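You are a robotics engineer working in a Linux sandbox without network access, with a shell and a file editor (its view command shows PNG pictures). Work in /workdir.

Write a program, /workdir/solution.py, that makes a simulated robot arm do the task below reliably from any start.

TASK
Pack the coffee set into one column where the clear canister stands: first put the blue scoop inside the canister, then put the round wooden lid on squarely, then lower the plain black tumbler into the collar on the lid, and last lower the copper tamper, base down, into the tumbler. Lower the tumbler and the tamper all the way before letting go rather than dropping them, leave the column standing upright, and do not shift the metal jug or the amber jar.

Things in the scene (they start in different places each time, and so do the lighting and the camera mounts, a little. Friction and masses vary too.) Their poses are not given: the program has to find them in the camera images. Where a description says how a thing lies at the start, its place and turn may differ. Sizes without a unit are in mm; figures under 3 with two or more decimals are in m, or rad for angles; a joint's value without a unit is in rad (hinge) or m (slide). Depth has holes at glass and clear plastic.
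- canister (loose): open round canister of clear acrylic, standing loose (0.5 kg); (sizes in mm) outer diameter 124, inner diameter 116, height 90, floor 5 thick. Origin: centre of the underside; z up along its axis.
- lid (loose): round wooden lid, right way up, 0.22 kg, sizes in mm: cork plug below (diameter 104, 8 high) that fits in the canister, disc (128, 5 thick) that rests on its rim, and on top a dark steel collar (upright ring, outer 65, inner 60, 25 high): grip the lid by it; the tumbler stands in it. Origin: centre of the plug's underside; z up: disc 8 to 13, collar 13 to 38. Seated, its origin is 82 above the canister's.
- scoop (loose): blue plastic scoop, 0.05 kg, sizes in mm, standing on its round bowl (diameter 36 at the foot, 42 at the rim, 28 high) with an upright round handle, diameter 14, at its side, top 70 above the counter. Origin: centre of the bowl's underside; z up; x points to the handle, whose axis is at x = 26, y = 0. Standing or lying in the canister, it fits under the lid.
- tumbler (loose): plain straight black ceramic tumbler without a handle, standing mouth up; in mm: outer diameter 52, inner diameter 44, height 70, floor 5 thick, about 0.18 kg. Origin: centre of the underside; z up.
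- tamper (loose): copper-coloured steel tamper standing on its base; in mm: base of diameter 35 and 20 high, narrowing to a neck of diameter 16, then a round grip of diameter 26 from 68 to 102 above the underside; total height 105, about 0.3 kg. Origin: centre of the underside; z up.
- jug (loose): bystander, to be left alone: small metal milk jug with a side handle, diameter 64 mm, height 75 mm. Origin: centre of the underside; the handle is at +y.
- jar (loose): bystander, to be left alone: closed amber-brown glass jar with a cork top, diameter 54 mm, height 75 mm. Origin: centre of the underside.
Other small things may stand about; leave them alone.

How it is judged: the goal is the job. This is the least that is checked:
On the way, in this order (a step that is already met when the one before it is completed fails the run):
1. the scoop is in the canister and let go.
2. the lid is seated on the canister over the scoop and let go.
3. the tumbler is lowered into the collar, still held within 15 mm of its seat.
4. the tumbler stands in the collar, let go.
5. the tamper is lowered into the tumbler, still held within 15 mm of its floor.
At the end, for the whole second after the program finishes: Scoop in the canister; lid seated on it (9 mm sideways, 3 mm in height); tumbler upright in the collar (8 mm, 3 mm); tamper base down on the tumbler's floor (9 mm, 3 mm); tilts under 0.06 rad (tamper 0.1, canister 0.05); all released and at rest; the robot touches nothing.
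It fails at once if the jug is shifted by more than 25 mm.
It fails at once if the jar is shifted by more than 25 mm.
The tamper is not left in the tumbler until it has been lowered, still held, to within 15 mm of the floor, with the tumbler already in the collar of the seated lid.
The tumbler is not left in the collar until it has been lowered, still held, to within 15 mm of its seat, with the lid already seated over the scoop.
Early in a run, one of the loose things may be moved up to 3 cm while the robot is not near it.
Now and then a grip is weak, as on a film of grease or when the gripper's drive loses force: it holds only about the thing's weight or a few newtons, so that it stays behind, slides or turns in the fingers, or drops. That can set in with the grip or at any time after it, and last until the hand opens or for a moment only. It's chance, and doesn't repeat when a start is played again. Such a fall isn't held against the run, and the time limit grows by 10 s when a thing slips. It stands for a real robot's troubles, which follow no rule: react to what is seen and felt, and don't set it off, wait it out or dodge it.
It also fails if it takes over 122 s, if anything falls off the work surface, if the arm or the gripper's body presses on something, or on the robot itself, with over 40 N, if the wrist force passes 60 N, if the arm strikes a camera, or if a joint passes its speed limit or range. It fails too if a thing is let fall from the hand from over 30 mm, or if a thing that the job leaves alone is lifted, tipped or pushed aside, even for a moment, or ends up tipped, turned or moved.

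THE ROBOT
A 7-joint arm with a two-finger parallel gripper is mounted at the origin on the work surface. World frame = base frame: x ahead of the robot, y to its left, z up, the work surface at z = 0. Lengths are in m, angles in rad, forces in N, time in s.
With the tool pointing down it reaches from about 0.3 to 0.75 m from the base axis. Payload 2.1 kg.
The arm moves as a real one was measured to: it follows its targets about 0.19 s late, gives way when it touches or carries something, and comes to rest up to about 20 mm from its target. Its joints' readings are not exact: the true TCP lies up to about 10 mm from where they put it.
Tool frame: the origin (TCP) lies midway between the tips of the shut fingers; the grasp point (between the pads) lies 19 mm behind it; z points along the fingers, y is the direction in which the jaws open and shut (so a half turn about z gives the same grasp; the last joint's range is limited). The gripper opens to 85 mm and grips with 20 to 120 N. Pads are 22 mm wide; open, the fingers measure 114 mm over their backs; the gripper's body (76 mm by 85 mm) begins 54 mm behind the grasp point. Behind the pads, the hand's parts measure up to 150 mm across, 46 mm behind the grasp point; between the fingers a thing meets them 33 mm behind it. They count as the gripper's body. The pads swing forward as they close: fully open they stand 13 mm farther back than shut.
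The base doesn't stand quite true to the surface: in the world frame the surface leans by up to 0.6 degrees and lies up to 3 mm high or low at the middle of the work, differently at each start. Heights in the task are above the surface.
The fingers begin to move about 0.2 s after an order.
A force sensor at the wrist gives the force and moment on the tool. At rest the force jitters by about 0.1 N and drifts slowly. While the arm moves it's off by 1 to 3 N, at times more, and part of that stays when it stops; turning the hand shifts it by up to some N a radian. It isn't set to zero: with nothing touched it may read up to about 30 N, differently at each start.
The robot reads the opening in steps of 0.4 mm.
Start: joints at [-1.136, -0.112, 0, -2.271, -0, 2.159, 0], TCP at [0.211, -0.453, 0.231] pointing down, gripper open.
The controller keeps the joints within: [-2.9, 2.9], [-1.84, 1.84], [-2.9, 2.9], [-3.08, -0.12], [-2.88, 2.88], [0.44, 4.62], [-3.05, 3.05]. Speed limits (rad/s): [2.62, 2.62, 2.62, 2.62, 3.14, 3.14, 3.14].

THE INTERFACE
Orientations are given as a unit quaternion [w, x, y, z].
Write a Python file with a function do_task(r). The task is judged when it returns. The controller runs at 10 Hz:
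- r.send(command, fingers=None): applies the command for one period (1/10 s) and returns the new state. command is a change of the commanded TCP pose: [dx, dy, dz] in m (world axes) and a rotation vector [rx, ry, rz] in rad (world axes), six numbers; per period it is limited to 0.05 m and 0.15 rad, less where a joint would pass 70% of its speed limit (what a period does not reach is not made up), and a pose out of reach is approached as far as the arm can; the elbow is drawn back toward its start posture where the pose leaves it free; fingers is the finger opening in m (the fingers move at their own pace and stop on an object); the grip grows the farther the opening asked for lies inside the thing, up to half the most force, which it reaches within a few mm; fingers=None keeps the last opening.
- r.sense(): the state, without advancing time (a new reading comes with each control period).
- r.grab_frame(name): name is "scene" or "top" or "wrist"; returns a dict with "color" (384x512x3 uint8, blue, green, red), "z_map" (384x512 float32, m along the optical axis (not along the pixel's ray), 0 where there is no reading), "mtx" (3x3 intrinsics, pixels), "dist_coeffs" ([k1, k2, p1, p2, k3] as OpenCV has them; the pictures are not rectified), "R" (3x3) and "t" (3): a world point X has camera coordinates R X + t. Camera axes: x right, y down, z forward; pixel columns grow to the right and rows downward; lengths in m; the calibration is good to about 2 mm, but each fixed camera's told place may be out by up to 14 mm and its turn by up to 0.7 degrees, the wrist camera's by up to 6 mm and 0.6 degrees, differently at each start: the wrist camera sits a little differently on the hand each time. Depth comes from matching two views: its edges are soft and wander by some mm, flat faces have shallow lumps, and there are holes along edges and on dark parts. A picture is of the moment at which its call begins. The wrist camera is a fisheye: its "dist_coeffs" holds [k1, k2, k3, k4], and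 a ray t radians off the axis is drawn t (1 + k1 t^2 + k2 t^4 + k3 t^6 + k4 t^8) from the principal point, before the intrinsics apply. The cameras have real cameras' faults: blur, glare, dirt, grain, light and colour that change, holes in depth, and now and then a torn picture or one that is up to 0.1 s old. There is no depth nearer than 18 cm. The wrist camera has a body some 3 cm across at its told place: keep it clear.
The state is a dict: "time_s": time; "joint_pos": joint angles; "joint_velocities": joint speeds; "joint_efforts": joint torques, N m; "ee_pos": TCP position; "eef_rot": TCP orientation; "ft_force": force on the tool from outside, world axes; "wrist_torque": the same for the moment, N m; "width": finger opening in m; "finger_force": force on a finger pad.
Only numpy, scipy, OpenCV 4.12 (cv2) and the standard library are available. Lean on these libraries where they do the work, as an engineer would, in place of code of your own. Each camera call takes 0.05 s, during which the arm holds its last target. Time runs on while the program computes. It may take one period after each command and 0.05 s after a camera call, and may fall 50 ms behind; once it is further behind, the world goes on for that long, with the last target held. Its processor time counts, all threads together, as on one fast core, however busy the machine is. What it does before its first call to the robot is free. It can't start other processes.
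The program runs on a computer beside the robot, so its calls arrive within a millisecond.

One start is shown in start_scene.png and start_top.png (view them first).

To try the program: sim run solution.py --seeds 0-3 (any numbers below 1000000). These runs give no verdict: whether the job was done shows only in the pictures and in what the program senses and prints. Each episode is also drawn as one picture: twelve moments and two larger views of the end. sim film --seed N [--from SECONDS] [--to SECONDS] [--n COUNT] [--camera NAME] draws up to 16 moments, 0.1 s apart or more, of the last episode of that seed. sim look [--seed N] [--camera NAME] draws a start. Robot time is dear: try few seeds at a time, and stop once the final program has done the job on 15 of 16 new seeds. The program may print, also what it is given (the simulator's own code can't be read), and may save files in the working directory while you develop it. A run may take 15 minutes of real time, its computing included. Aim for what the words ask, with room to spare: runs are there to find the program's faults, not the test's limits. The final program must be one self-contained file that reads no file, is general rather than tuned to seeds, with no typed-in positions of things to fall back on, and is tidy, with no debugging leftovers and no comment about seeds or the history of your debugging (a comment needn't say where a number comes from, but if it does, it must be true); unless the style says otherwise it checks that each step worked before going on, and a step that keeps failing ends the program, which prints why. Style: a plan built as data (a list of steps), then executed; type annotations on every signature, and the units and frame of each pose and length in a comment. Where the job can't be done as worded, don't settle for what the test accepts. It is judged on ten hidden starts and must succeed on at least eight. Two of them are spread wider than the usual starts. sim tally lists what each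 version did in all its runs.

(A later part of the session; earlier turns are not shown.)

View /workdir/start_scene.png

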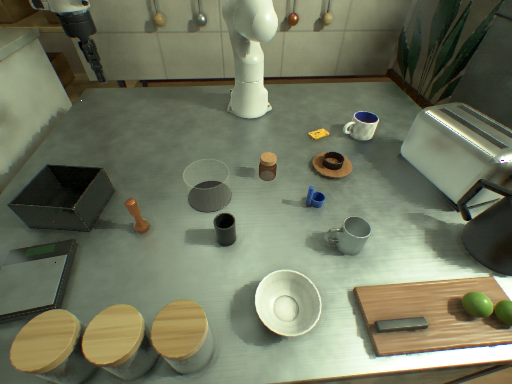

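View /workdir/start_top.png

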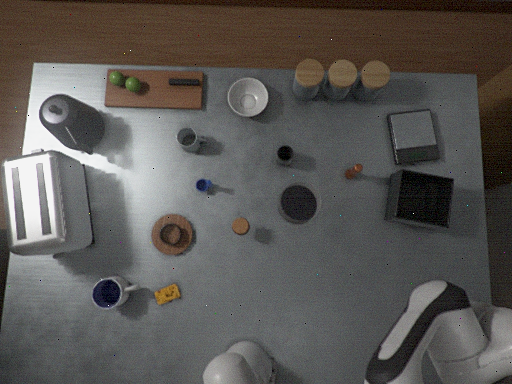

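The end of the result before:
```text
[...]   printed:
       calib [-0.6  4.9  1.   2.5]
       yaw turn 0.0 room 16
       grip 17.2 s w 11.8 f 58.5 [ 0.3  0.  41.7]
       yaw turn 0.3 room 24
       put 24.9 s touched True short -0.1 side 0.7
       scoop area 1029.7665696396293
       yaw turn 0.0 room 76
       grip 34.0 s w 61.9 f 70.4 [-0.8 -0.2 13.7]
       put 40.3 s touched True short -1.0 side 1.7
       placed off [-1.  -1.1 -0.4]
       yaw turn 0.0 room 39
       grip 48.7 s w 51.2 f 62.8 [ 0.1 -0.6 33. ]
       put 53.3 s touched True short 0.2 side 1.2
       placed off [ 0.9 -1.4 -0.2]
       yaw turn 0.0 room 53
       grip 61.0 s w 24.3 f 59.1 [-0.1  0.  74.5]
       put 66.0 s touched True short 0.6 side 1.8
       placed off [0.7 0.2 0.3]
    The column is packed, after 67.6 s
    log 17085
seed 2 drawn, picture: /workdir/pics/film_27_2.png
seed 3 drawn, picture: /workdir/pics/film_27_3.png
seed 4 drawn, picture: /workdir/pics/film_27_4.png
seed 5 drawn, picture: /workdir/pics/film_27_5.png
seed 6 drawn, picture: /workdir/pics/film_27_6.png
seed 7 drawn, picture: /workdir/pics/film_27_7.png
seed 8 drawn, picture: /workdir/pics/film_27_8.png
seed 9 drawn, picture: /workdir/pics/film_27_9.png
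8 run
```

```bash
cd /workdir; cat > lg.py <<'E'
import pickle,sys,numpy as np
np.set_printoptions(suppress=True,linewidth=200,formatter={'float':lambda x:'%6.1f'%x})
L,_=pickle.load(open(f'data/run_{sys.argv[1]}.pkl','rb'))
for s in L:
    if float(sys.argv[2])<=s['time_s']<=float(sys.argv[3]):
        print('%.1f'%s['time_s'],'z %.1f'%(s['pose'][2]*1e3),(s['pose']-s['goal'])[:5]*1e3,s['off'][:5]*1e3,s['ft_force'],'%.1f %.0f'%(s['width']*1e3,s['finger_force']))
E
python3 lg.py 292466 27.5 36.5; echo; python3 lg.py 292466 45 49;echo; python3 lg.py 111260 16 17.8; echo; python3 lg.py 160100 15.5 24; grep "see" out1.txt | awk '{print $2,$3,$(NF-7),$(NF-6),$(NF-5),$(NF-4),$(NF-3),$(NF-2)}' | sort | awk '{if($1!=p){print};p=$1}'
```

```text
27.6 z 85.7 [   1.2    4.1   -4.5   10.9   15.3] [   4.4    3.7    1.0    1.1    3.0] [  -0.5   -2.9  -10.4] 84.8 0
27.7 z 85.6 [   1.4    4.0   -4.5   11.1   14.6] [   4.4    3.7    1.0    1.1    3.0] [  -0.3   -2.7  -10.3] 84.8 0
27.8 z 85.5 [   1.5    4.0   -4.6   11.2   14.4] [   4.4    3.7    1.0    1.1    3.0] [  -0.1   -2.7  -10.2] 84.8 0
27.9 z 85.4 [   1.5    4.1   -4.7   11.3   14.4] [   4.4    3.7    1.0    1.1    3.0] [  -0.1   -2.7  -10.2] 84.8 0
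28.0 z 85.3 [   1.5    4.1   -4.8   11.3   14.4] [   4.4    3.7    1.0    1.1    3.0] [  -0.2   -2.3  -10.4] 84.8 0
28.1 z 85.2 [   1.5    4.2   -4.9   11.4   14.4] [   4.4    3.7    1.0    1.1    3.0] [  -0.3   -2.4  -10.5] 84.8 0
28.2 z 85.2 [   1.5    4.1   -5.0   11.4   14.4] [   4.4    3.7    1.0    1.1    3.0] [   0.0   -2.6  -10.4] 84.8 0
28.3 z 85.1 [   1.5    4.1   -5.1   11.5   14.4] [   4.4    3.7    1.0    1.1    3.0] [  -0.4   -2.6  -10.3] 84.8 0
28.5 z 85.0 [   1.4    3.8   -0.5   11.5   14.4] [   4.2    3.1    1.8   -0.6    0.8] [  -0.0   -2.5  -10.3] 84.8 0
28.6 z 85.0 [   1.5    3.3   10.0   11.1   13.7] [   4.0    2.6    2.2   -2.1   -0.9] [   0.3   -2.8  -10.3] 84.8 0
28.7 z 83.9 [   1.8    2.9   19.2    9.7   10.5] [   3.7    2.2    2.2   -3.3   -1.9] [   0.5   -2.2   -9.3] 84.8 0
28.8 z 78.8 [   1.4    2.8   18.9    8.1    7.4] [   3.5    1.8    1.8   -4.1   -2.5] [   0.3   -2.3   -9.7] 84.8 0
28.9 z 70.9 [   0.6    3.0   16.9    7.2    7.1] [   3.4    0.3    0.0   -7.2   -5.4] [  -0.3   -2.0  -10.4] 84.8 0
29.0 z 62.9 [  -0.1    3.0   14.9    6.3    7.4] [   3.7   -0.4   -0.3   -8.5   -7.6] [   0.2   -3.4  -10.2] 84.8 0
29.1 z 55.5 [  -0.3    2.2   13.5    4.2    5.9] [   3.8   -0.5    0.4   -8.6   -8.4] [  -0.1   -2.8  -10.5] 84.8 0
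29.2 z 48.4 [  -0.4    1.2   12.5    2.1    4.1] [   3.8   -0.5    0.8   -8.5   -8.7] [  -0.2   -3.6   -8.9] 84.8 0
29.3 z 42.1 [  -0.5    0.4   12.1    0.9    3.0] [   4.0   -0.6    0.8   -8.8   -9.4] [   0.4   -2.6  -10.3] 84.8 0
29.4 z 36.4 [  -0.5    0.2    9.0    0.4    2.2] [   4.2   -0.6    0.7   -8.9  -10.0] [   0.2   -2.7   -9.8] 84.8 0
29.5 z 31.7 [  -0.6    0.2    6.8    0.2    1.9] [   4.3   -0.7    0.7   -8.9  -10.4] [   0.8   -1.8  -10.2] 84.8 0
29.6 z 28.4 [  -0.5    0.3    5.9   -0.1    1.4] [   4.4   -0.8    0.4   -8.7  -10.6] [   0.1   -3.2  -10.4] 84.8 0
29.7 z 26.0 [  -0.4    0.4    6.0   -0.3    0.8] [   4.5   -0.9    0.2   -8.6  -10.6] [  -0.7   -2.2  -10.4] 84.8 0
29.8 z 23.9 [  -0.3    0.4    6.4   -0.4    0.2] [   4.6   -1.0   -0.1   -8.5  -10.5] [  -0.7   -2.8  -11.0] 84.8 0
29.9 z 21.6 [  -0.4    0.3    6.7   -0.5   -0.2] [   4.7   -1.1   -0.6   -8.3  -10.4] [  -0.8   -3.4  -10.9] 84.8 0
30.0 z 19.1 [  -0.6    0.3    4.2   -0.5   -0.2] [   4.9   -1.2   -0.9   -8.2  -10.4] [  -0.2   -3.2  -10.6] 84.8 0
30.1 z 16.8 [  -0.9    0.3    1.9   -0.3    0.3] [   5.1   -1.2   -0.9   -8.2  -10.5] [  -0.7   -2.4  -10.3] 84.8 0
30.2 z 15.4 [  -1.1    0.4    0.4   -0.1    0.6] [   5.3   -1.3   -0.9   -8.2  -10.7] [  -0.1   -2.5  -10.5] 84.8 0
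30.3 z 14.9 [  -1.1    0.5    0.0   -0.1    0.6] [   5.3   -1.3   -0.9   -8.2  -10.7] [  -0.3   -2.6  -10.2] 72.7 0
30.4 z 16.8 [  -0.0    0.1    1.9   -1.9   -2.1] [   5.3   -1.3   -0.9   -8.2  -10.7] [   0.5   -3.5  -10.8] 62.6 68
30.5 z 16.5 [   0.1    0.2    1.5   -1.4   -2.1] [   5.3   -1.3   -0.9   -8.2  -10.7] [  -0.5   -1.9  -13.2] 62.6 68
30.6 z 15.8 [  -0.0    0.3   -5.2   -1.3   -1.5] [   5.3   -1.3   -1.0   -8.0  -10.5] [  -0.3   -2.3   -9.1] 62.6 68
30.7 z 15.9 [   0.0    0.2  -21.1   -1.7   -1.5] [   5.3   -1.4   -0.9   -7.8  -10.3] [  -0.5   -2.5  -11.7] 62.6 68
30.8 z 17.4 [   0.9   -0.3  -42.4   -3.0   -3.8] [   5.1   -1.3   -0.2   -7.4   -9.8] [  -0.7   -2.8  -13.8] 62.6 68
30.9 z 25.5 [   3.2   -1.5  -60.3   -5.5   -8.6] [   4.7   -1.1    1.4   -6.7   -8.6] [  -0.9   -3.5  -13.7] 62.6 68
31.0 z 43.5 [   5.7   -2.5  -68.3   -5.4  -10.0] [   3.9   -0.7    3.1   -6.0   -7.3] [  -0.2   -2.5  -15.1] 62.6 68
31.1 z 70.3 [   8.0   -3.3  -64.3   -4.6  -11.5] [   2.9   -0.3    4.4   -5.5   -6.0] [   0.5   -2.6  -13.7] 62.6 68
31.2 z 100.8 [   9.2   -3.6  -49.8   -3.8  -13.9] [   1.8    0.1    4.8   -5.2   -4.3] [   1.2   -5.9  -11.6] 62.6 68
31.3 z 128.8 [   8.6   -3.1  -27.9   -3.5  -16.4] [   0.8    0.5    4.6   -4.8   -2.3] [   0.3   -5.4  -10.4] 62.6 68
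31.4 z 148.7 [   7.8   -8.0   -8.0   -3.6  -17.9] [   0.2    0.7    4.1   -4.4   -0.2] [   1.5   -4.0  -10.4] 62.6 68
31.5 z 158.2 [   9.6  -22.2    1.5   -3.8  -16.5] [  -0.4    0.8    3.5   -4.1    1.7] [  -1.3   -4.1  -11.0] 62.6 68
31.6 z 158.3 [  13.4  -40.4    1.6   -2.4  -11.6] [  -0.9    0.9    3.4   -4.0    3.0] [   0.6   -5.0  -10.7] 62.6 68
31.7 z 153.3 [  16.2  -56.4   -3.4    5.0    2.7] [  -1.4    0.8    4.1   -5.1    2.3] [   1.6   -6.2  -12.4] 62.6 68
31.8 z 148.8 [  19.4  -68.2   -7.9   11.9   17.2] [  -1.9    0.5    5.2   -7.2   -0.2] [  -0.0   -4.8  -13.9] 62.6 68
31.9 z 147.0 [  24.0  -74.9   -9.7   15.0   24.1] [  -2.8   -0.3    6.4   -9.4   -3.1] [   0.1   -3.9  -14.5] 62.6 68
32.0 z 148.0 [  27.7  -76.7   -8.7   15.9   26.3] [  -4.0   -1.7    7.4  -11.6   -6.0] [  -0.7   -2.5  -12.0] 62.6 68
32.1 z 150.5 [  29.0  -74.8   -6.2   15.0   26.5] [  -5.3   -3.7    7.9  -13.7   -8.7] [  -0.1   -2.5  -12.5] 62.6 68
32.2 z 153.4 [  27.0  -71.0   -3.3   10.9   26.0] [  -6.2   -5.8    8.2  -15.1  -11.3] [  -0.8   -2.6  -11.7] 62.6 68
32.3 z 155.8 [  22.4  -66.1   -0.9    4.0   24.9] [  -6.5   -7.9    8.2  -15.6  -13.9] [   1.9    2.8   -9.7] 62.6 68
32.4 z 157.2 [  16.3  -60.2    0.5   -4.1   22.8] [  -6.4   -9.5    8.0  -15.0  -16.2] [  -0.9    0.1  -13.5] 62.6 68
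32.5 z 157.9 [   9.6  -52.7    1.2  -11.8   19.6] [  -5.8  -10.5    7.9  -13.5  -18.0] [  -1.8   -0.2  -11.9] 62.6 68
32.6 z 158.1 [   3.4  -42.6    1.4  -17.6   15.3] [  -4.9  -10.8    7.7  -11.4  -19.5] [  -1.9   -0.8  -14.2] 62.6 68
32.7 z 158.1 [  -2.3  -29.0    1.4  -20.8   11.0] [  -3.9  -10.3    7.5   -8.9  -20.4] [  -1.4   -1.7  -12.4] 62.6 68
32.8 z 158.0 [  -6.1  -17.6    4.6  -21.6    7.3] [  -2.9   -9.3    7.4   -6.4  -21.1] [  -2.6    0.2  -12.2] 62.6 68
32.9 z 157.2 [  -7.0  -13.5    9.8  -21.0    3.7] [  -2.1   -7.8    7.2   -4.1  -21.3] [  -0.8   -2.2  -12.7] 62.6 68
33.0 z 155.5 [  -7.1  -13.9   11.4  -19.8   -0.8] [  -1.3   -6.1    6.9   -1.9  -21.1] [  -0.5   -2.3  -12.1] 62.6 68
33.1 z 152.8 [  -7.3  -15.1    8.7  -18.2   -3.4] [   0.9   -1.4    5.6    3.4  -19.6] [  -0.3   -3.0  -13.0] 62.6 68
33.2 z 150.2 [  -7.3  -15.1    6.2  -16.5   -3.5] [   2.6    2.0    4.3    6.8  -18.8] [  -0.4   -3.3  -13.0] 62.6 68
33.3 z 148.3 [  -7.0  -13.4    4.2  -14.5   -4.0] [   3.9    4.3    3.6    9.3  -18.0] [   0.1   -1.9  -12.4] 62.6 68
33.4 z 146.4 [  -6.8  -10.4    8.3  -12.5   -4.7] [   5.9    6.6    3.5   12.5  -16.4] [  -0.0   -2.5  -11.9] 62.6 68
33.5 z 143.7 [  -6.3   -7.2   11.7   -9.9   -6.0] [   7.5    7.7    3.5   14.6  -14.3] [  -1.2   -2.2  -11.8] 62.6 68
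33.6 z 139.2 [  -5.6   -4.5   13.2   -6.6   -6.5] [   8.7    8.1    3.5   15.3  -12.6] [  -0.8   -1.5  -12.2] 62.6 68
33.7 z 133.3 [  -4.9   -2.6    9.7   -3.2   -4.9] [   9.7    8.4    3.3   15.1  -12.1] [  -1.0   -3.1  -13.0] 62.6 68
33.8 z 127.4 [  -4.2   -1.6    6.3   -0.4   -1.1] [  10.7    8.7    3.7   14.6  -13.0] [  -1.4   -2.3  -13.0] 62.6 68
33.9 z 123.0 [  -2.9   -1.2    4.5    1.8    1.7] [  11.1    9.0    4.1   13.8  -14.1] [   0.1   -3.5  -13.2] 62.6 68
34.0 z 120.1 [  -1.4   -0.8    4.1    3.6    2.6] [  11.0    9.1    4.5   12.4  -14.7] [   0.1   -2.5  -12.5] 62.6 68
34.1 z 118.1 [  -0.2   -0.1    2.0    5.0    2.4] [  10.7    8.9    4.5   10.7  -15.0] [  -0.1   -2.4  -11.9] 62.6 68
34.2 z 116.8 [   0.3    0.5    3.2    5.7    2.5] [  10.6    8.6    4.4    9.1  -15.8] [   0.3   -2.8  -12.6] 62.6 68
34.3 z 115.9 [   0.5    1.1    4.9    6.0    2.2] [  10.5    8.2    4.1    7.6  -16.4] [  -0.5   -2.4  -12.1] 62.6 68
34.4 z 114.8 [   0.8    1.6    6.3    6.5    1.4] [  10.2    7.6    3.8    5.7  -16.5] [  -0.6   -2.4  -12.3] 62.6 68
34.5 z 113.0 [   1.2    2.0    6.9    7.1    1.1] [   9.8    7.1    3.2    3.6  -16.6] [  -0.6   -1.9  -12.5] 62.6 68
34.6 z 110.5 [   1.4    2.1    7.0    7.8    1.5] [   9.3    6.5    2.8    1.4  -17.3] [  -0.4   -2.5  -12.6] 62.6 68
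34.7 z 107.7 [   1.7    2.1    6.7    8.4    2.2] [   8.9    6.0    2.6   -0.9  -18.1] [  -1.2   -2.3  -13.1] 62.6 68
34.8 z 104.8 [   1.9    2.0    6.3    8.3    2.8] [   8.3    5.5    2.5   -3.0  -19.0] [  -0.5   -2.8  -12.1] 62.6 68
34.9 z 101.9 [   2.2    1.7    5.9    6.8    2.8] [   7.6    5.1    2.4   -4.2  -19.6] [  -1.0   -2.5  -12.6] 62.6 68
35.0 z 99.7 [   2.6    1.5    6.1    4.7    1.8] [   6.8    4.8    2.1   -4.8  -19.7] [  -2.6   -2.0   -3.4] 62.6 69
35.1 z 99.7 [   3.1    1.5    8.6    2.3   -0.9] [   6.8    4.8    2.1   -4.8  -19.7] [  -1.6   -2.3   -8.0] 62.6 69
35.2 z 99.5 [   3.3    1.6   -0.1    0.7   -2.8] [   6.8    4.8    2.1   -4.8  -19.7] [  -1.9   -2.6   -6.0] 62.6 69
35.3 z 99.5 [   3.2    1.6   -0.1    0.2   -3.0] [   6.8    4.8    2.1   -4.8  -19.7] [  -1.4   -2.4   -8.2] 62.6 68
35.4 z 99.5 [   3.3    1.3   -0.2   -0.1   -3.0] [   6.8    4.8    2.1   -4.8  -19.7] [  -0.4   -2.2  -10.4] 75.2 0
35.5 z 99.5 [   3.3    1.0   -0.2   -0.4   -3.0] [   6.8    4.8    2.1   -4.8  -19.7] [  -0.4   -2.3  -10.5] 84.8 0
35.6 z 99.4 [   3.4    0.8   -0.2   -0.8   -3.0] [   6.8    4.8    2.1   -4.8  -19.7] [  -0.2   -2.5  -10.4] 84.8 0
35.7 z 99.4 [   3.4    0.8   -5.8   -1.0   -3.0] [   6.3    4.7    2.1   -4.7  -19.3] [  -0.4   -2.4  -10.7] 84.8 0
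35.8 z 99.7 [   3.5    0.8  -19.3   -1.2   -3.7] [   5.8    4.6    2.3   -4.5  -18.8] [  -0.3   -2.5  -11.0] 84.8 0
35.9 z 103.1 [   4.9    1.0  -33.8   -0.7   -9.9] [   5.2    4.5    2.8   -4.4  -17.4] [  -0.6   -2.6  -12.1] 84.8 0
36.0 z 112.5 [   6.2    0.7  -42.3   -2.5  -13.3] [   4.5    4.4    3.5   -4.1  -15.7] [  -1.2   -2.0  -11.2] 84.8 0
36.1 z 128.5 [   7.4    0.2  -40.2   -6.1  -15.0] [   3.6    4.4    4.2   -3.3  -13.9] [  -1.0   -1.2  -11.5] 84.8 0
36.2 z 147.5 [   8.3   -0.4  -26.6   -9.8  -18.4] [   2.6    4.5    4.5   -2.0  -11.7] [   0.5   -2.1  -10.2] 84.8 0
36.3 z 164.1 [   8.1   -1.0  -10.1  -12.4  -23.2] [   2.6    4.5    4.5   -2.0  -11.7] [  -0.7   -2.4   -8.6] 84.8 0
36.4 z 173.8 [   6.6   -1.4   -0.4  -13.9  -26.4] [   2.6    4.5    4.5   -2.0  -11.7] [  -0.7   -3.6  -10.5] 84.8 0

45.1 z 197.6 [  32.5   15.2    5.7  -12.4   23.0] [ -12.9    5.1    2.7   14.8   -6.1] [  -1.1   -4.2  -12.3] 50.8 63
45.2 z 193.6 [   7.7    4.0    1.7   -8.6   27.2] [ -10.8    6.2    2.7   16.9  -15.3] [  -3.4   -4.2  -12.3] 50.8 63
45.3 z 190.9 [  -6.8   -0.4   -1.0   -4.9   24.4] [  -7.7    6.4    3.5   17.4  -20.2] [  -1.8   -0.9  -12.7] 50.8 63
45.4 z 189.7 [ -11.9   -1.3   -2.2   -1.4   16.1] [  -4.8    6.4    4.1   16.9  -21.4] [  -1.6   -2.1  -12.6] 50.8 63
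45.5 z 189.3 [ -11.9   -1.1    3.4    0.9    8.0] [  -1.3    6.8    5.0   15.9  -21.1] [  -1.1   -2.6  -12.8] 50.8 63
45.6 z 189.1 [ -10.2   -0.7    9.1    2.8    0.5] [   0.7    6.9    4.9   14.9  -19.8] [  -0.6   -3.0  -12.6] 50.8 63
45.7 z 187.6 [  -8.8   -0.4   13.6    3.9   -4.8] [   2.5    6.9    4.0   13.7  -17.6] [  -0.4   -3.0  -11.7] 50.8 63
45.8 z 184.0 [  -7.1   -0.0   12.5    3.9   -6.9] [   3.9    6.8    2.5   12.8  -15.4] [  -2.0   -2.2  -11.8] 50.8 63
45.9 z 178.7 [  -5.9   -0.0    9.7    2.8   -5.6] [   5.3    6.8    2.0   12.5  -14.7] [  -0.8   -3.1  -12.6] 50.8 63
46.0 z 173.1 [  -5.0   -0.3    6.7    1.3   -2.9] [   6.4    7.1    2.4   12.6  -14.9] [  -0.3   -3.1  -11.9] 50.8 63
46.1 z 168.3 [  -4.1   -0.8    4.4    0.0   -0.8] [   7.2    7.4    3.3   12.9  -15.1] [  -0.8   -2.4  -12.0] 50.8 63
46.2 z 164.7 [  -3.3   -1.0    0.7   -0.8    0.0] [   7.9    7.7    4.0   13.2  -15.1] [  -0.3   -2.2  -12.0] 50.8 63
46.3 z 162.5 [  -2.9   -1.1   -1.4   -1.4    0.7] [   8.6    8.0    4.6   13.7  -15.3] [  -0.4   -2.8  -12.9] 50.8 63
46.4 z 162.3 [  -2.6   -0.9   -1.7   -1.5    0.5] [   9.2    8.1    4.7   14.1  -15.4] [  -0.6   -2.7  -12.3] 50.8 63
46.5 z 163.1 [  -1.8   -0.6   -0.9   -1.1   -1.3] [   9.4    8.2    4.8   14.2  -14.5] [  -0.4   -2.5  -12.0] 50.8 63
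46.6 z 164.0 [  -0.7   -0.3    0.0   -0.7   -3.5] [   9.3    8.2    4.5   14.3  -12.9] [  -0.4   -3.1  -12.8] 50.8 63
46.7 z 164.6 [  -0.1   -0.1    3.1   -0.5   -4.8] [   9.2    8.2    4.2   14.4  -11.3] [  -0.3   -2.3  -12.4] 50.8 63
46.8 z 164.3 [  -0.0   -0.2    5.3   -0.8   -4.3] [   9.3    8.3    3.9   14.7  -10.6] [  -0.7   -2.8  -12.0] 50.8 63
46.9 z 162.7 [  -0.4   -0.4    6.3   -1.5   -1.7] [   9.6    8.5    3.8   15.4  -11.1] [  -0.2   -2.8  -11.8] 50.8 63
47.0 z 160.4 [  -0.4   -0.4    6.4   -1.9    0.3] [   9.6    8.5    3.4   15.9  -11.7] [   0.2   -2.6  -12.5] 50.8 63
47.1 z 157.6 [   0.0   -0.1    6.2   -1.8    1.1] [   9.4    8.5    3.3   16.3  -11.9] [  -0.3   -2.3  -12.5] 50.8 63
47.2 z 154.8 [   0.7    0.1    5.8   -1.6    1.4] [   9.0    8.4    3.3   16.6  -12.3] [  -0.3   -2.6  -12.8] 50.8 63
47.3 z 152.0 [   1.3    0.3    9.0   -1.5    1.5] [   8.6    8.3    3.3   17.0  -12.7] [  -0.2   -2.4  -12.6] 50.8 63
47.4 z 149.0 [   2.1    0.6    8.5   -1.3    1.0] [   7.8    8.0    3.1   17.3  -12.8] [  -0.6   -2.6  -12.4] 50.8 63
47.5 z 145.4 [   2.9    0.8    7.5   -1.3    1.1] [   6.8    7.8    2.8   17.6  -13.1] [  -0.8   -2.4  -11.8] 50.8 63
47.6 z 142.0 [   3.1    0.9    6.5   -1.4    1.6] [   6.0    7.5    2.4   18.0  -13.8] [  -1.0   -3.1  -11.7] 50.8 63
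47.7 z 138.8 [   2.9    0.8    5.9   -1.4    1.9] [   5.4    7.4    2.5   18.4  -14.3] [  -0.3   -2.1  -11.9] 50.8 63
47.8 z 135.9 [   2.2    0.7    5.5   -1.2    1.7] [   5.0    7.2    2.6   18.7  -14.7] [  -0.9   -2.6  -12.4] 50.8 63
47.9 z 133.3 [   1.5    0.5    5.4   -1.0    1.2] [   4.9    7.1    2.6   18.9  -14.8] [  -0.2   -1.9  -12.1] 50.8 63
48.0 z 131.9 [   1.5    0.7    6.5   -0.3   -1.1] [   4.4    6.9    1.9   18.7  -13.8] [  -0.3   -2.8   -9.9] 50.8 63
48.1 z 131.9 [   1.7    0.8    8.9    0.1   -2.5] [   4.4    6.9    1.9   18.7  -13.8] [  -1.4   -2.8   -7.0] 50.8 63
48.2 z 131.9 [   2.0    0.8   -0.0    0.4   -3.8] [   4.4    6.9    1.9   18.7  -13.8] [  -1.3   -2.7   -5.8] 50.8 63
48.3 z 131.9 [   2.0    0.8    0.1    0.5   -3.9] [   4.4    6.9    1.9   18.7  -13.8] [  -0.9   -2.2   -7.9] 50.8 63
48.4 z 131.9 [   2.0    0.7    0.0    0.4   -3.8] [   4.4    6.9    1.9   18.7  -13.8] [  -0.3   -2.5  -10.9] 63.7 0
48.5 z 131.9 [   2.0    0.6   -0.0    0.4   -3.8] [   4.4    6.9    1.9   18.7  -13.8] [  -0.3   -2.7  -10.2] 77.7 0
48.6 z 131.8 [   2.0    0.5   -0.0    0.4   -3.8] [   4.4    6.9    1.9   18.7  -13.8] [  -0.1   -2.5  -10.6] 79.8 0
48.7 z 131.9 [   2.0    0.6   -6.4    0.4   -3.8] [   4.1    6.8    1.9   18.6  -13.2] [  -0.3   -2.2  -10.5] 79.8 0
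48.8 z 132.2 [   2.1    0.6  -22.3    0.6   -4.4] [   3.8    6.7    2.1   18.6  -12.7] [  -0.4   -2.4  -11.5] 79.8 0
48.9 z 136.1 [   3.5    1.0  -39.2    2.2   -9.8] [   3.3    6.6    2.6   18.2  -11.3] [  -0.1   -2.3  -12.5] 79.8 0
49.0 z 147.6 [   4.6    1.3  -48.8    2.9  -10.6] [   2.8    6.4    3.4   17.9  -10.1] [  -1.1   -1.1  -11.8] 79.8 0

16.0 z 56.2 [   0.3    0.1    6.5   -0.4    0.3] [   4.2    0.7    0.5   -6.6  -12.0] [   1.6   -9.1   -1.7] 41.9 0
16.1 z 53.9 [   0.3    0.1    6.7   -0.4   -0.1] [   4.2    0.7    0.2   -6.5  -11.9] [   1.9   -9.1   -0.9] 41.9 0
16.2 z 51.5 [   0.3    0.1    6.7   -0.4   -0.3] [   4.1    0.7   -0.2   -6.4  -11.8] [   1.6   -9.2   -1.9] 41.9 0
16.3 z 48.8 [   0.1   -0.0    6.6   -0.4   -0.3] [   4.1    0.7   -0.5   -6.3  -11.7] [   1.6   -9.0   -1.6] 41.9 0
16.4 z 46.0 [   0.0   -0.1    4.5   -0.4   -0.2] [   4.2    0.8   -0.6   -6.2  -11.7] [   2.0   -9.1   -1.7] 41.9 0
16.5 z 43.4 [  -0.2   -0.1    1.9   -0.4    0.3] [   4.2    0.8   -0.6   -6.1  -11.8] [   1.6   -8.8   -1.8] 41.9 0
16.6 z 41.8 [  -0.3   -0.0    0.3   -0.2    0.6] [   4.3    0.8   -0.5   -6.1  -12.0] [   1.7   -8.7   -1.8] 41.9 0
16.7 z 41.4 [  -0.3   -0.0   -0.1   -0.2    0.6] [   4.3    0.8   -0.5   -6.1  -12.0] [   1.7   -8.8   -1.8] 28.6 0
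16.8 z 41.4 [  -0.1    0.1   -0.1   -0.2    0.2] [   4.3    0.8   -0.5   -6.1  -12.0] [   1.5   -8.7   -1.0] 13.6 3
16.9 z 41.6 [   0.3   -0.0    0.1   -0.6   -1.4] [   4.3    0.8   -0.5   -6.1  -12.0] [   1.7   -8.7   -0.4] 12.2 58
17.0 z 41.6 [   0.3   -0.0    0.1   -0.5   -1.5] [   4.3    0.8   -0.5   -6.1  -12.0] [   1.3   -8.8   -0.5] 12.2 59
17.1 z 41.5 [   0.3   -0.0   -5.3   -0.5   -1.4] [   4.2    0.8   -0.5   -6.0  -11.8] [   1.7   -9.1   -1.8] 13.6 8
17.2 z 41.6 [   0.3   -0.0  -19.5   -0.7   -1.4] [   4.2    0.8   -0.3   -5.9  -11.6] [   1.5   -8.8   -1.8] 14.0 3
17.3 z 43.7 [   1.2   -0.3  -37.4   -1.7   -4.5] [   4.0    0.8    0.3   -5.7  -11.0] [   0.8   -9.1   -1.6] 14.0 3
17.4 z 52.6 [   3.9   -0.8  -51.5   -3.8  -12.7] [   3.5    0.9    1.4   -5.2   -9.2] [   1.5   -8.9   -2.6] 14.0 2
17.5 z 70.1 [   6.0   -1.1  -57.0   -4.1  -16.1] [   2.7    1.1    2.5   -4.7   -7.1] [   1.6   -9.6   -1.1] 13.6 2
17.6 z 94.5 [   7.4   -1.3  -52.6   -3.5  -17.8] [   1.7    1.2    3.1   -4.3   -5.0] [   0.9   -9.6   -1.8] 2.5 0
17.7 z 121.3 [   7.6   -0.9  -30.3   -3.6  -20.6] [   0.8    1.4    3.0   -4.1   -2.8] [   2.3   -9.1   -1.7] 2.1 0

15.5 z 48.1 [   0.3   -0.2    2.1   -3.0    0.5] [   4.7    4.7   -2.1   10.1  -13.3] [   3.7   -0.4    0.1] 41.9 0
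15.6 z 46.4 [   0.1   -0.0    0.4   -2.2    1.2] [   4.7    4.7   -2.0   10.4  -13.6] [   3.8    0.0    0.5] 41.9 0
15.7 z 45.7 [   0.0    0.1   -0.3   -1.7    1.3] [   4.7    4.7   -2.0   10.4  -13.6] [   3.7   -0.2   -0.1] 28.6 0
15.8 z 45.6 [   0.1    0.1   -0.3   -1.5    1.0] [   4.7    4.7   -2.0   10.4  -13.6] [   3.7   -0.2    0.5] 13.6 2
15.9 z 45.8 [   0.6    0.1   -0.1   -1.3   -0.8] [   4.7    4.7   -2.0   10.4  -13.6] [   2.9   -0.0    1.5] 11.8 58
16.0 z 45.9 [   0.6    0.1   -0.1   -1.2   -0.8] [   4.7    4.7   -2.0   10.4  -13.6] [   2.9    0.0    1.1] 11.8 58
16.1 z 45.8 [   0.6    0.1   -6.8   -1.1   -0.8] [   4.6    4.7   -2.0   10.6  -13.5] [   3.2   -0.1    1.2] 11.8 58
16.2 z 45.9 [   0.7    0.1  -23.9   -1.1   -1.0] [   4.5    4.7   -1.8   10.7  -13.4] [   3.6   -0.3   -0.1] 11.8 58
16.3 z 48.8 [   2.0    0.0  -44.6   -1.2   -5.6] [   4.3    4.7   -1.0   10.9  -12.6] [   3.6   -0.6   -1.5] 11.8 58
16.4 z 59.0 [   3.3   -0.0  -60.0   -0.6   -5.5] [   3.8    4.7    0.4   10.9  -11.9] [   1.6    0.1   -1.3] 11.8 58
16.5 z 78.9 [   5.5    0.0  -63.7    0.6   -4.2] [   3.1    4.7    1.8   10.8  -11.4] [   3.2   -0.6   -1.5] 11.8 58
16.6 z 105.5 [   7.9    0.1  -54.2    1.9   -6.1] [   2.1    4.6    2.7   10.5  -10.7] [   2.0   -0.0    0.7] 11.8 58
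16.7 z 133.1 [   8.9    0.3  -33.4    3.2  -11.0] [   1.0    4.6    3.0   10.1   -9.3] [   4.6   -0.9    0.6] 11.8 58
16.8 z 154.7 [   9.3    6.6  -11.7    3.8  -17.9] [   0.2    4.5    2.8    9.6   -7.0] [   5.1    1.8   -0.2] 11.8 58
16.9 z 166.6 [  11.3   22.2    0.1    3.9  -22.2] [  -0.4    4.4    2.3    9.1   -4.5] [   3.0    2.7    1.6] 13.6 6
17.0 z 169.9 [  15.0   40.9    3.4    3.3  -21.7] [  -0.8    4.4    1.8    8.6   -2.5] [   3.4    1.9    1.9] 11.8 58
17.1 z 167.9 [  18.5   56.7    1.4    3.3  -17.2] [  -1.1    4.6    1.8    8.1   -1.3] [   3.8    1.9   -1.5] 11.8 58
17.2 z 165.2 [  20.9   66.8   -1.2    4.7  -13.2] [  -1.4    5.2    2.0    7.3   -0.8] [   3.5   -0.4   -2.5] 11.8 59
17.3 z 164.0 [  21.9   71.7   -2.4    6.6  -11.9] [  -1.5    6.1    2.4    6.3   -0.3] [   4.1   -1.2   -1.3] 11.8 59
17.4 z 163.7 [  20.3   72.8   -2.8    6.5  -14.0] [  -1.3    7.2    2.7    5.3    0.6] [   2.7   -0.7   -2.0] 11.8 59
17.5 z 164.3 [  15.9   71.6   -2.1    6.1  -17.0] [  -0.5    8.3    2.9    4.4    1.9] [   2.1   -1.7   -1.6] 11.8 59
17.6 z 166.4 [  11.2   67.9   -0.0    5.3  -20.9] [   0.6    8.9    2.9    3.7    3.7] [   3.1   -0.7   -0.6] 11.8 59
17.7 z 168.7 [   6.8   60.5    2.2    2.3  -22.8] [   1.8    9.2    2.5    3.4    5.9] [   4.9    0.1   -0.2] 11.8 59
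17.8 z 170.0 [   2.6   48.7    3.6   -2.3  -20.7] [   2.9    9.0    2.0    3.7    7.8] [   1.5    1.6   -0.4] 11.8 59
17.9 z 170.1 [  -1.8   31.8    3.7   -6.9  -14.8] [   4.0    8.6    1.6    4.7    9.0] [   2.8   -0.7   -0.6] 11.8 59
18.0 z 169.0 [  -4.5   16.7    2.5  -10.1   -7.3] [   4.0    8.6    1.6    4.7    9.0] [   3.0   -2.1    0.8] 11.8 59
18.1 z 167.1 [  -4.4    9.5    0.7  -11.4   -0.5] [   4.0    8.6    1.6    4.7    9.0] [   3.4   -1.7    0.2] 11.8 59
18.2 z 165.5 [  -2.8    7.6   -1.0  -11.6    4.2] [   4.0    8.6    1.6    4.7    9.0] [   3.9   -0.5   -0.2] 11.8 59
18.3 z 164.6 [  -1.1    8.1   -1.9  -11.4    6.5] [   4.0    8.6    1.6    4.7    9.0] [   3.6    0.8    0.2] 11.8 59
18.4 z 164.4 [  -0.1    8.8   -2.0  -11.1    7.2] [   4.0    8.6    1.6    4.7    9.0] [   3.5    0.2   -0.1] 11.8 59
18.5 z 164.6 [   0.1    8.9   -1.8  -11.0    7.1] [   4.0    8.6    1.6    4.7    9.0] [   3.7    0.0   -0.4] 11.8 59
18.6 z 164.7 [   0.1    8.7   -1.7  -10.8    7.1] [   4.0    8.6    1.6    4.7    9.0] [   3.5   -0.1   -0.4] 11.8 59
18.7 z 164.8 [  -0.1    8.5   -1.7  -10.7    7.0] [   4.0    8.6    1.6    4.7    9.0] [   3.6    0.2   -0.4] 11.8 59
18.8 z 164.8 [  -0.1    8.4   -1.7  -10.6    6.9] [   4.0    8.6    1.6    4.7    9.0] [   3.7   -0.0   -0.5] 11.8 59
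18.9 z 164.8 [  -0.1    8.4   -1.7  -10.5    6.8] [   4.0    8.6    1.6    4.7    9.0] [   3.3   -0.2   -0.4] 11.8 59
19.0 z 164.7 [  -0.1    8.5   -1.7  -10.4    6.8] [   4.0    8.6    1.6    4.7    9.0] [   3.3   -0.1   -0.1] 11.8 59
19.3 z 164.7 [   3.0    5.1   -2.0   -8.4    8.4] [   4.0    7.3    1.8    6.2    8.0] [   3.3   -0.1   -0.4] 11.8 59
19.4 z 164.7 [  10.3   -3.0   -2.6   -4.1   12.7] [   3.9    6.3    2.1    7.4    7.0] [   3.4   -0.4   -0.3] 11.8 59
19.5 z 164.0 [  18.4  -11.6   -4.1    2.2   18.9] [   3.4    5.7    2.4    8.0    5.8] [   4.3   -1.0   -0.6] 11.8 59
19.6 z 162.5 [  21.8  -15.3   -6.2   11.4   26.3] [   2.7    5.4    3.1    7.4    3.6] [   4.2   -0.1   -0.2] 11.8 59
19.7 z 161.9 [  18.1  -11.2   -7.1   19.9   29.9] [   1.9    5.3    3.8    5.4    0.7] [   3.9    0.7    0.1] 11.8 59
19.8 z 163.2 [  11.3   -3.7   -5.7   24.6   28.1] [   0.1    4.6    5.4   -2.4   -7.3] [   3.9   -1.7    0.1] 11.8 59
19.9 z 165.9 [   6.6    1.1   -3.0   25.0   22.5] [  -1.0    4.0    5.6   -8.3  -11.6] [   2.8    0.8   -0.3] 11.8 59
20.0 z 168.6 [   3.9    2.8   -0.4   21.4   14.0] [  -1.4    3.3    5.1  -11.8  -12.6] [   2.7    0.2    0.5] 11.8 59
20.1 z 170.1 [   2.0    3.0    7.2   16.8    5.8] [  -1.4    2.3    4.2  -15.2  -11.6] [   3.2    0.3   -0.2] 11.8 59
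20.2 z 169.2 [   0.6    2.8   12.3   11.9   -0.8] [  -1.3    1.7    3.8  -17.3  -10.3] [   3.4   -0.7   -0.5] 11.8 59
20.3 z 165.5 [  -0.9    2.9   14.5    7.5   -4.4] [  -0.8    0.9    3.6  -18.2   -8.6] [   3.2   -0.2   -0.7] 11.8 59
20.4 z 160.7 [  -2.4    3.8   12.3    3.9   -6.1] [   0.3   -0.4    2.4  -18.3   -6.8] [   3.1   -0.9   -1.2] 11.8 59
20.5 z 156.1 [  -3.4    4.4   10.1    2.1   -5.5] [   1.4   -1.7    1.3  -18.6   -5.7] [   3.0   -0.1    0.1] 11.8 59
20.6 z 152.3 [  -3.2    4.2    8.9    1.0   -4.5] [   2.1   -2.7    0.4  -18.7   -4.9] [   3.5    0.2   -0.1] 11.8 59
20.7 z 148.9 [  -2.6    3.4    7.9   -0.4   -3.9] [   2.5   -3.2    0.2  -18.3   -4.0] [   2.8   -0.6   -0.4] 11.8 59
20.8 z 145.2 [  -2.2    2.5    4.3   -1.3   -2.8] [   3.0   -3.7    0.1  -17.6   -3.4] [   3.0   -0.6   -0.4] 11.8 59
20.9 z 142.0 [  -2.2    2.1    1.1   -1.2   -0.9] [   3.7   -4.2    0.4  -17.5   -3.8] [   3.6    0.4   -0.2] 11.8 59
21.0 z 140.2 [  -2.4    1.9   -0.8   -0.8    0.7] [   4.3   -4.7    0.8  -17.5   -4.4] [   3.4    0.1   -0.4] 11.8 59
21.1 z 139.6 [  -2.4    1.8   -1.3   -0.9    1.1] [   4.9   -5.1    1.2  -17.1   -4.7] [   3.1    0.0   -0.4] 11.8 59
21.2 z 139.8 [  -2.2    1.6   -1.1   -1.5    0.7] [   5.4   -5.5    1.4  -16.4   -4.6] [   3.6    0.3   -0.4] 11.8 59
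21.3 z 140.4 [  -1.7    1.2   -0.6   -2.6   -0.2] [   5.7   -5.6    1.3  -15.5   -4.3] [   3.1    0.1   -0.3] 11.8 59
21.4 z 141.0 [  -1.1    0.6    0.1   -3.7   -1.3] [   5.8   -5.6    1.1  -14.2   -3.7] [   3.3    0.0   -0.3] 11.8 59
21.5 z 141.4 [  -0.6    0.1    3.0   -4.5   -1.9] [   5.9   -5.5    1.0  -12.8   -3.1] [   3.9    0.2   -0.4] 11.8 59
21.6 z 141.0 [  -0.6   -0.0    5.0   -4.3   -1.1] [   6.1   -5.5    0.8  -11.9   -3.1] [   3.4    0.1    0.4] 11.8 59
21.7 z 139.3 [  -0.9    0.1    5.9   -3.2    1.0] [   6.4   -5.6    0.7  -11.5   -4.1] [   3.4    0.1    0.4] 11.8 59
21.8 z 136.9 [  -0.9   -0.0    6.0   -2.6    2.6] [   6.7   -5.6    0.5  -10.9   -5.2] [   3.5    0.2   -0.4] 11.8 59
21.9 z 134.2 [  -0.7   -0.4    5.8   -2.7    3.5] [   6.7   -5.3    0.5  -10.0   -6.2] [   3.8    0.3   -0.3] 11.8 59
22.0 z 131.4 [  -0.4   -0.8    5.5   -3.0    4.1] [   6.7   -5.0    0.5   -9.1   -7.3] [   3.3   -0.1   -0.6] 11.8 59
22.1 z 128.7 [  -0.1   -1.1    8.8   -3.4    4.6] [   6.7   -4.6    0.6   -8.2   -8.7] [   3.6   -0.1   -0.6] 11.8 59
22.2 z 125.7 [   0.5   -1.7   11.8   -4.3    4.4] [   6.4   -4.0    0.4   -6.8   -9.8] [   3.0   -0.4    0.1] 11.8 59
22.3 z 121.6 [   1.1   -2.5   13.6   -5.4    4.3] [   5.9   -3.2    0.0   -5.0  -10.8] [   2.9    0.4    0.4] 11.8 59
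22.4 z 116.2 [   1.6   -3.1   14.3   -6.0    4.9] [   5.4   -2.2   -0.5   -3.3  -12.3] [   2.6    0.7   -0.5] 11.8 59
22.5 z 109.9 [   1.6   -3.2   14.0   -6.2    6.0] [   5.0   -1.4   -0.6   -1.7  -14.3] [   2.4   -0.2    1.4] 11.8 59
22.6 z 103.1 [   1.2   -2.8   13.2   -5.7    6.5] [   5.0   -1.4   -0.6   -1.7  -14.3] [   3.4   -0.7    0.4] 11.8 59
22.7 z 96.4 [   0.8   -1.9   12.5   -4.3    6.0] [   4.8   -0.8   -0.2   -0.2  -16.7] [   3.4   -0.9    0.8] 11.8 59
22.8 z 90.1 [   0.5   -1.2   12.2   -3.5    5.6] [   4.7   -0.7    0.0    0.6  -18.1] [   3.9    0.3   -0.2] 11.8 59
22.9 z 84.3 [   0.5   -0.7   12.3   -2.8    4.4] [   4.5   -0.6    0.0    1.1  -18.8] [   2.8   -0.1   -0.4] 11.8 59
23.0 z 78.7 [   0.5   -0.2   12.8   -2.1    2.9] [   4.4   -0.7   -0.1    1.3  -18.9] [   3.7    0.2   -0.3] 11.8 59
23.1 z 73.1 [   0.5    0.1   13.2   -1.4    1.5] [   4.3   -0.8   -0.2    1.6  -19.1] [   2.8    0.6   -0.5] 11.8 59
23.2 z 67.5 [   0.3    0.1   10.0   -1.0    0.7] [   4.2   -0.8   -0.5    1.8  -19.2] [   3.7   -0.0    0.9] 11.8 59
23.3 z 62.2 [   0.0    0.2    7.3   -0.1    1.0] [   4.3   -0.8   -0.5    1.6  -19.6] [   3.9    0.1   -0.4] 11.8 59
23.4 z 58.2 [  -0.2    0.1    5.7    0.5    1.3] [   4.4   -0.8   -0.6    1.3  -20.1] [   3.8   -0.1   -0.3] 11.8 59
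23.5 z 55.2 [  -0.2   -0.0    5.3    0.5    1.1] [   4.5   -0.8   -0.4    1.2  -20.2] [   3.5    0.5   -0.6] 11.8 59
23.6 z 53.0 [   0.1   -0.2    5.6   -0.2   -0.1] [   4.3   -0.7   -0.6    1.5  -19.8] [   3.9   -0.8    2.4] 11.8 59
23.7 z 52.7 [   0.6   -0.6    7.8   -1.4   -1.9] [   4.3   -0.7   -0.6    1.5  -19.8] [   3.0    0.5    3.4] 11.8 59
23.8 z 52.6 [   0.7   -0.6   -0.1   -1.4   -2.3] [   4.3   -0.7   -0.6    1.5  -19.8] [   2.9    0.4    3.9] 11.8 59
23.9 z 52.6 [   0.7   -0.6   -0.1   -1.3   -2.4] [   4.3   -0.7   -0.6    1.5  -19.8] [   2.7    0.6    4.1] 11.8 59
24.0 z 52.6 [   0.7   -0.6   -0.1   -1.2   -2.5] [   4.3   -0.7   -0.6    1.5  -19.8] [   3.6   -0.2    0.5] 25.1 0
2: ran 0.8 s of it while the
3: ran 0.9 s of it while the
4: ran 0.58 s of it while the
5: ran 0.69 s of it while the
6: ran 0.64 s of it while the
7: ran 0.65 s of it while the
8: ran 0.74 s of it while the
9: ran 0.67 s of it while the
canister 0.39 h 0.0 tilt 0.000 sup 0.76
lid 0.74 h -0.2 tilt 0.000 sup 0.99
scoop 0.74 h -0.3 tilt 0.026 sup 0.98
tamper 0.62 h -0.4 tilt 0.003 sup 0.96
tumbler 0.61 h 94.9 tilt 0.006 sup 0.98
awk: cmd. line:1: (FILENAME=- FNR=131) fatal: attempt to access field -2
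```

```bash
cd /workdir; cat > idf.py <<'E'
import pickle,glob,numpy as np,cv2
from scipy.spatial.transform import Rotation as Ro
np.set_printoptions(suppress=True,linewidth=200,precision=1)
DH=[(0,.333,0),(0,0,-1),(0,.316,1),(.0825,0,1),(-.0825,.384,-1),(0,0,1),(.088,0,1)]
def fk(q):
    R=np.eye(3);p=np.zeros(3);Z=[];P=[]
    for (a,d,al),t in zip(DH,q):
        p=p+R[:,0]*a;R=R@Ro.from_euler('XZ',[al*np.pi/2,t]).as_matrix();p=p+R[:,2]*d;Z.append(R[:,2]);P.append(p)
    return np.array(Z),np.array(P),R
E=[];V=[];T=[];off=[];allL=[]
for g in glob.glob('data/run_*'):
    L,_=pickle.load(open(g,'rb'));allL.append(L)
    cmd=[L[i]['goal']+L[i-1]['off'] for i in range(len(L))]
    for i in range(6,len(L)-1):
        s=L[i]
        if s['time_s']-L[i-4]['time_s']>.41: continue
        Z,P,R=fk(s['joint_pos']);off.append(R.T@(s['ee_pos']-P[-1]))
        J=np.vstack([np.cross(Z,s['ee_pos']-P).T,Z.T])
        e=.4*cmd[i-3]+.35*cmd[i-2]+.25*cmd[i-1]-s['pose']
        if np.abs(L[i]['goal']-L[i-5]['goal'])[:3].max()>.035 or abs(L[i]['goal']-L[i-5]['goal'])[5]>.05: continue
        E.append(np.linalg.pinv(J)@e);V.append((L[i+1]['joint_pos']-L[i-1]['joint_pos'])/.2)
pickle.dump(allL,open('data/logs1.pkl','wb'))
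print(np.mean(off,0)*1e3,np.std(off,0)*1e3)
E=np.array(E)*1e3;V=np.array(V)
bins=[-1,-.08,-.03,-.012,-.005,-.002,.002,.005,.012,.03,.08,1]
for j in range(7):
    print(j+1,' '.join('%5.1f±%3.1f'%(np.median(E[k,j]),E[k,j].std()) if (k:=(V[:,j]>a)&(V[:,j]<=b)).sum()>5 else '    -    ' for a,b in zip(bins,bins[1:])))
# finger force events
for L in allL:
    ev=[(round(b['time_s'],1),round(b['finger_force'])) for a,b in zip(L,L[1:]) if a['finger_force']>40 and b['finger_force']<40 and b['width']-a['width']<.004 and b['finger_force']>0];print(ev)
E
python3 idf.py
```

```text
[  0.   -0.  280.4] [0. 0. 0.]
1  -1.3±3.1   0.5±4.4   2.4±4.9   1.1±4.6   2.8±3.6   3.7±5.9   3.7±5.4   7.1±5.1   5.1±4.8   4.7±3.8   4.0±3.2
2 -28.6±6.4  -4.4±9.0   1.7±13.1   8.2±15.6  -4.0±12.8   5.2±9.8  11.0±10.4   8.0±11.6   5.9±9.9   4.6±7.7   7.6±8.6
3   4.3±3.2   2.7±4.1   2.5±4.8  -0.8±5.6   3.2±6.2   1.9±6.8   2.7±3.9   1.9±4.8   0.8±5.2   1.9±4.2   2.5±3.2
4  -7.7±13.0   2.9±6.7   3.5±6.6   3.1±5.6   2.6±6.5   6.4±9.6  20.7±12.5  24.7±10.7  26.9±11.1  32.8±11.2  38.6±13.7
5 -11.6±4.3 -14.5±5.6 -13.1±6.5 -10.6±7.8 -13.9±5.5   2.0±15.9  22.2±6.5  20.8±8.5  21.6±7.2  20.6±8.2  26.0±2.5
6     -     -20.2±9.5 -19.3±15.0 -27.3±15.8 -28.1±15.5   7.0±17.4  10.9±5.1  14.2±7.8  13.9±6.5  14.0±4.6  13.3±4.2
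7     -     -16.6±8.0 -18.3±8.9 -13.7±8.5 -10.1±8.5   4.1±16.8  18.8±9.2  16.6±7.8  23.0±7.3  25.0±6.8  21.5±3.9
[(16.9, 6)]
[(17.1, 8)]
[]
[]
[]
[]
[]
[]
```

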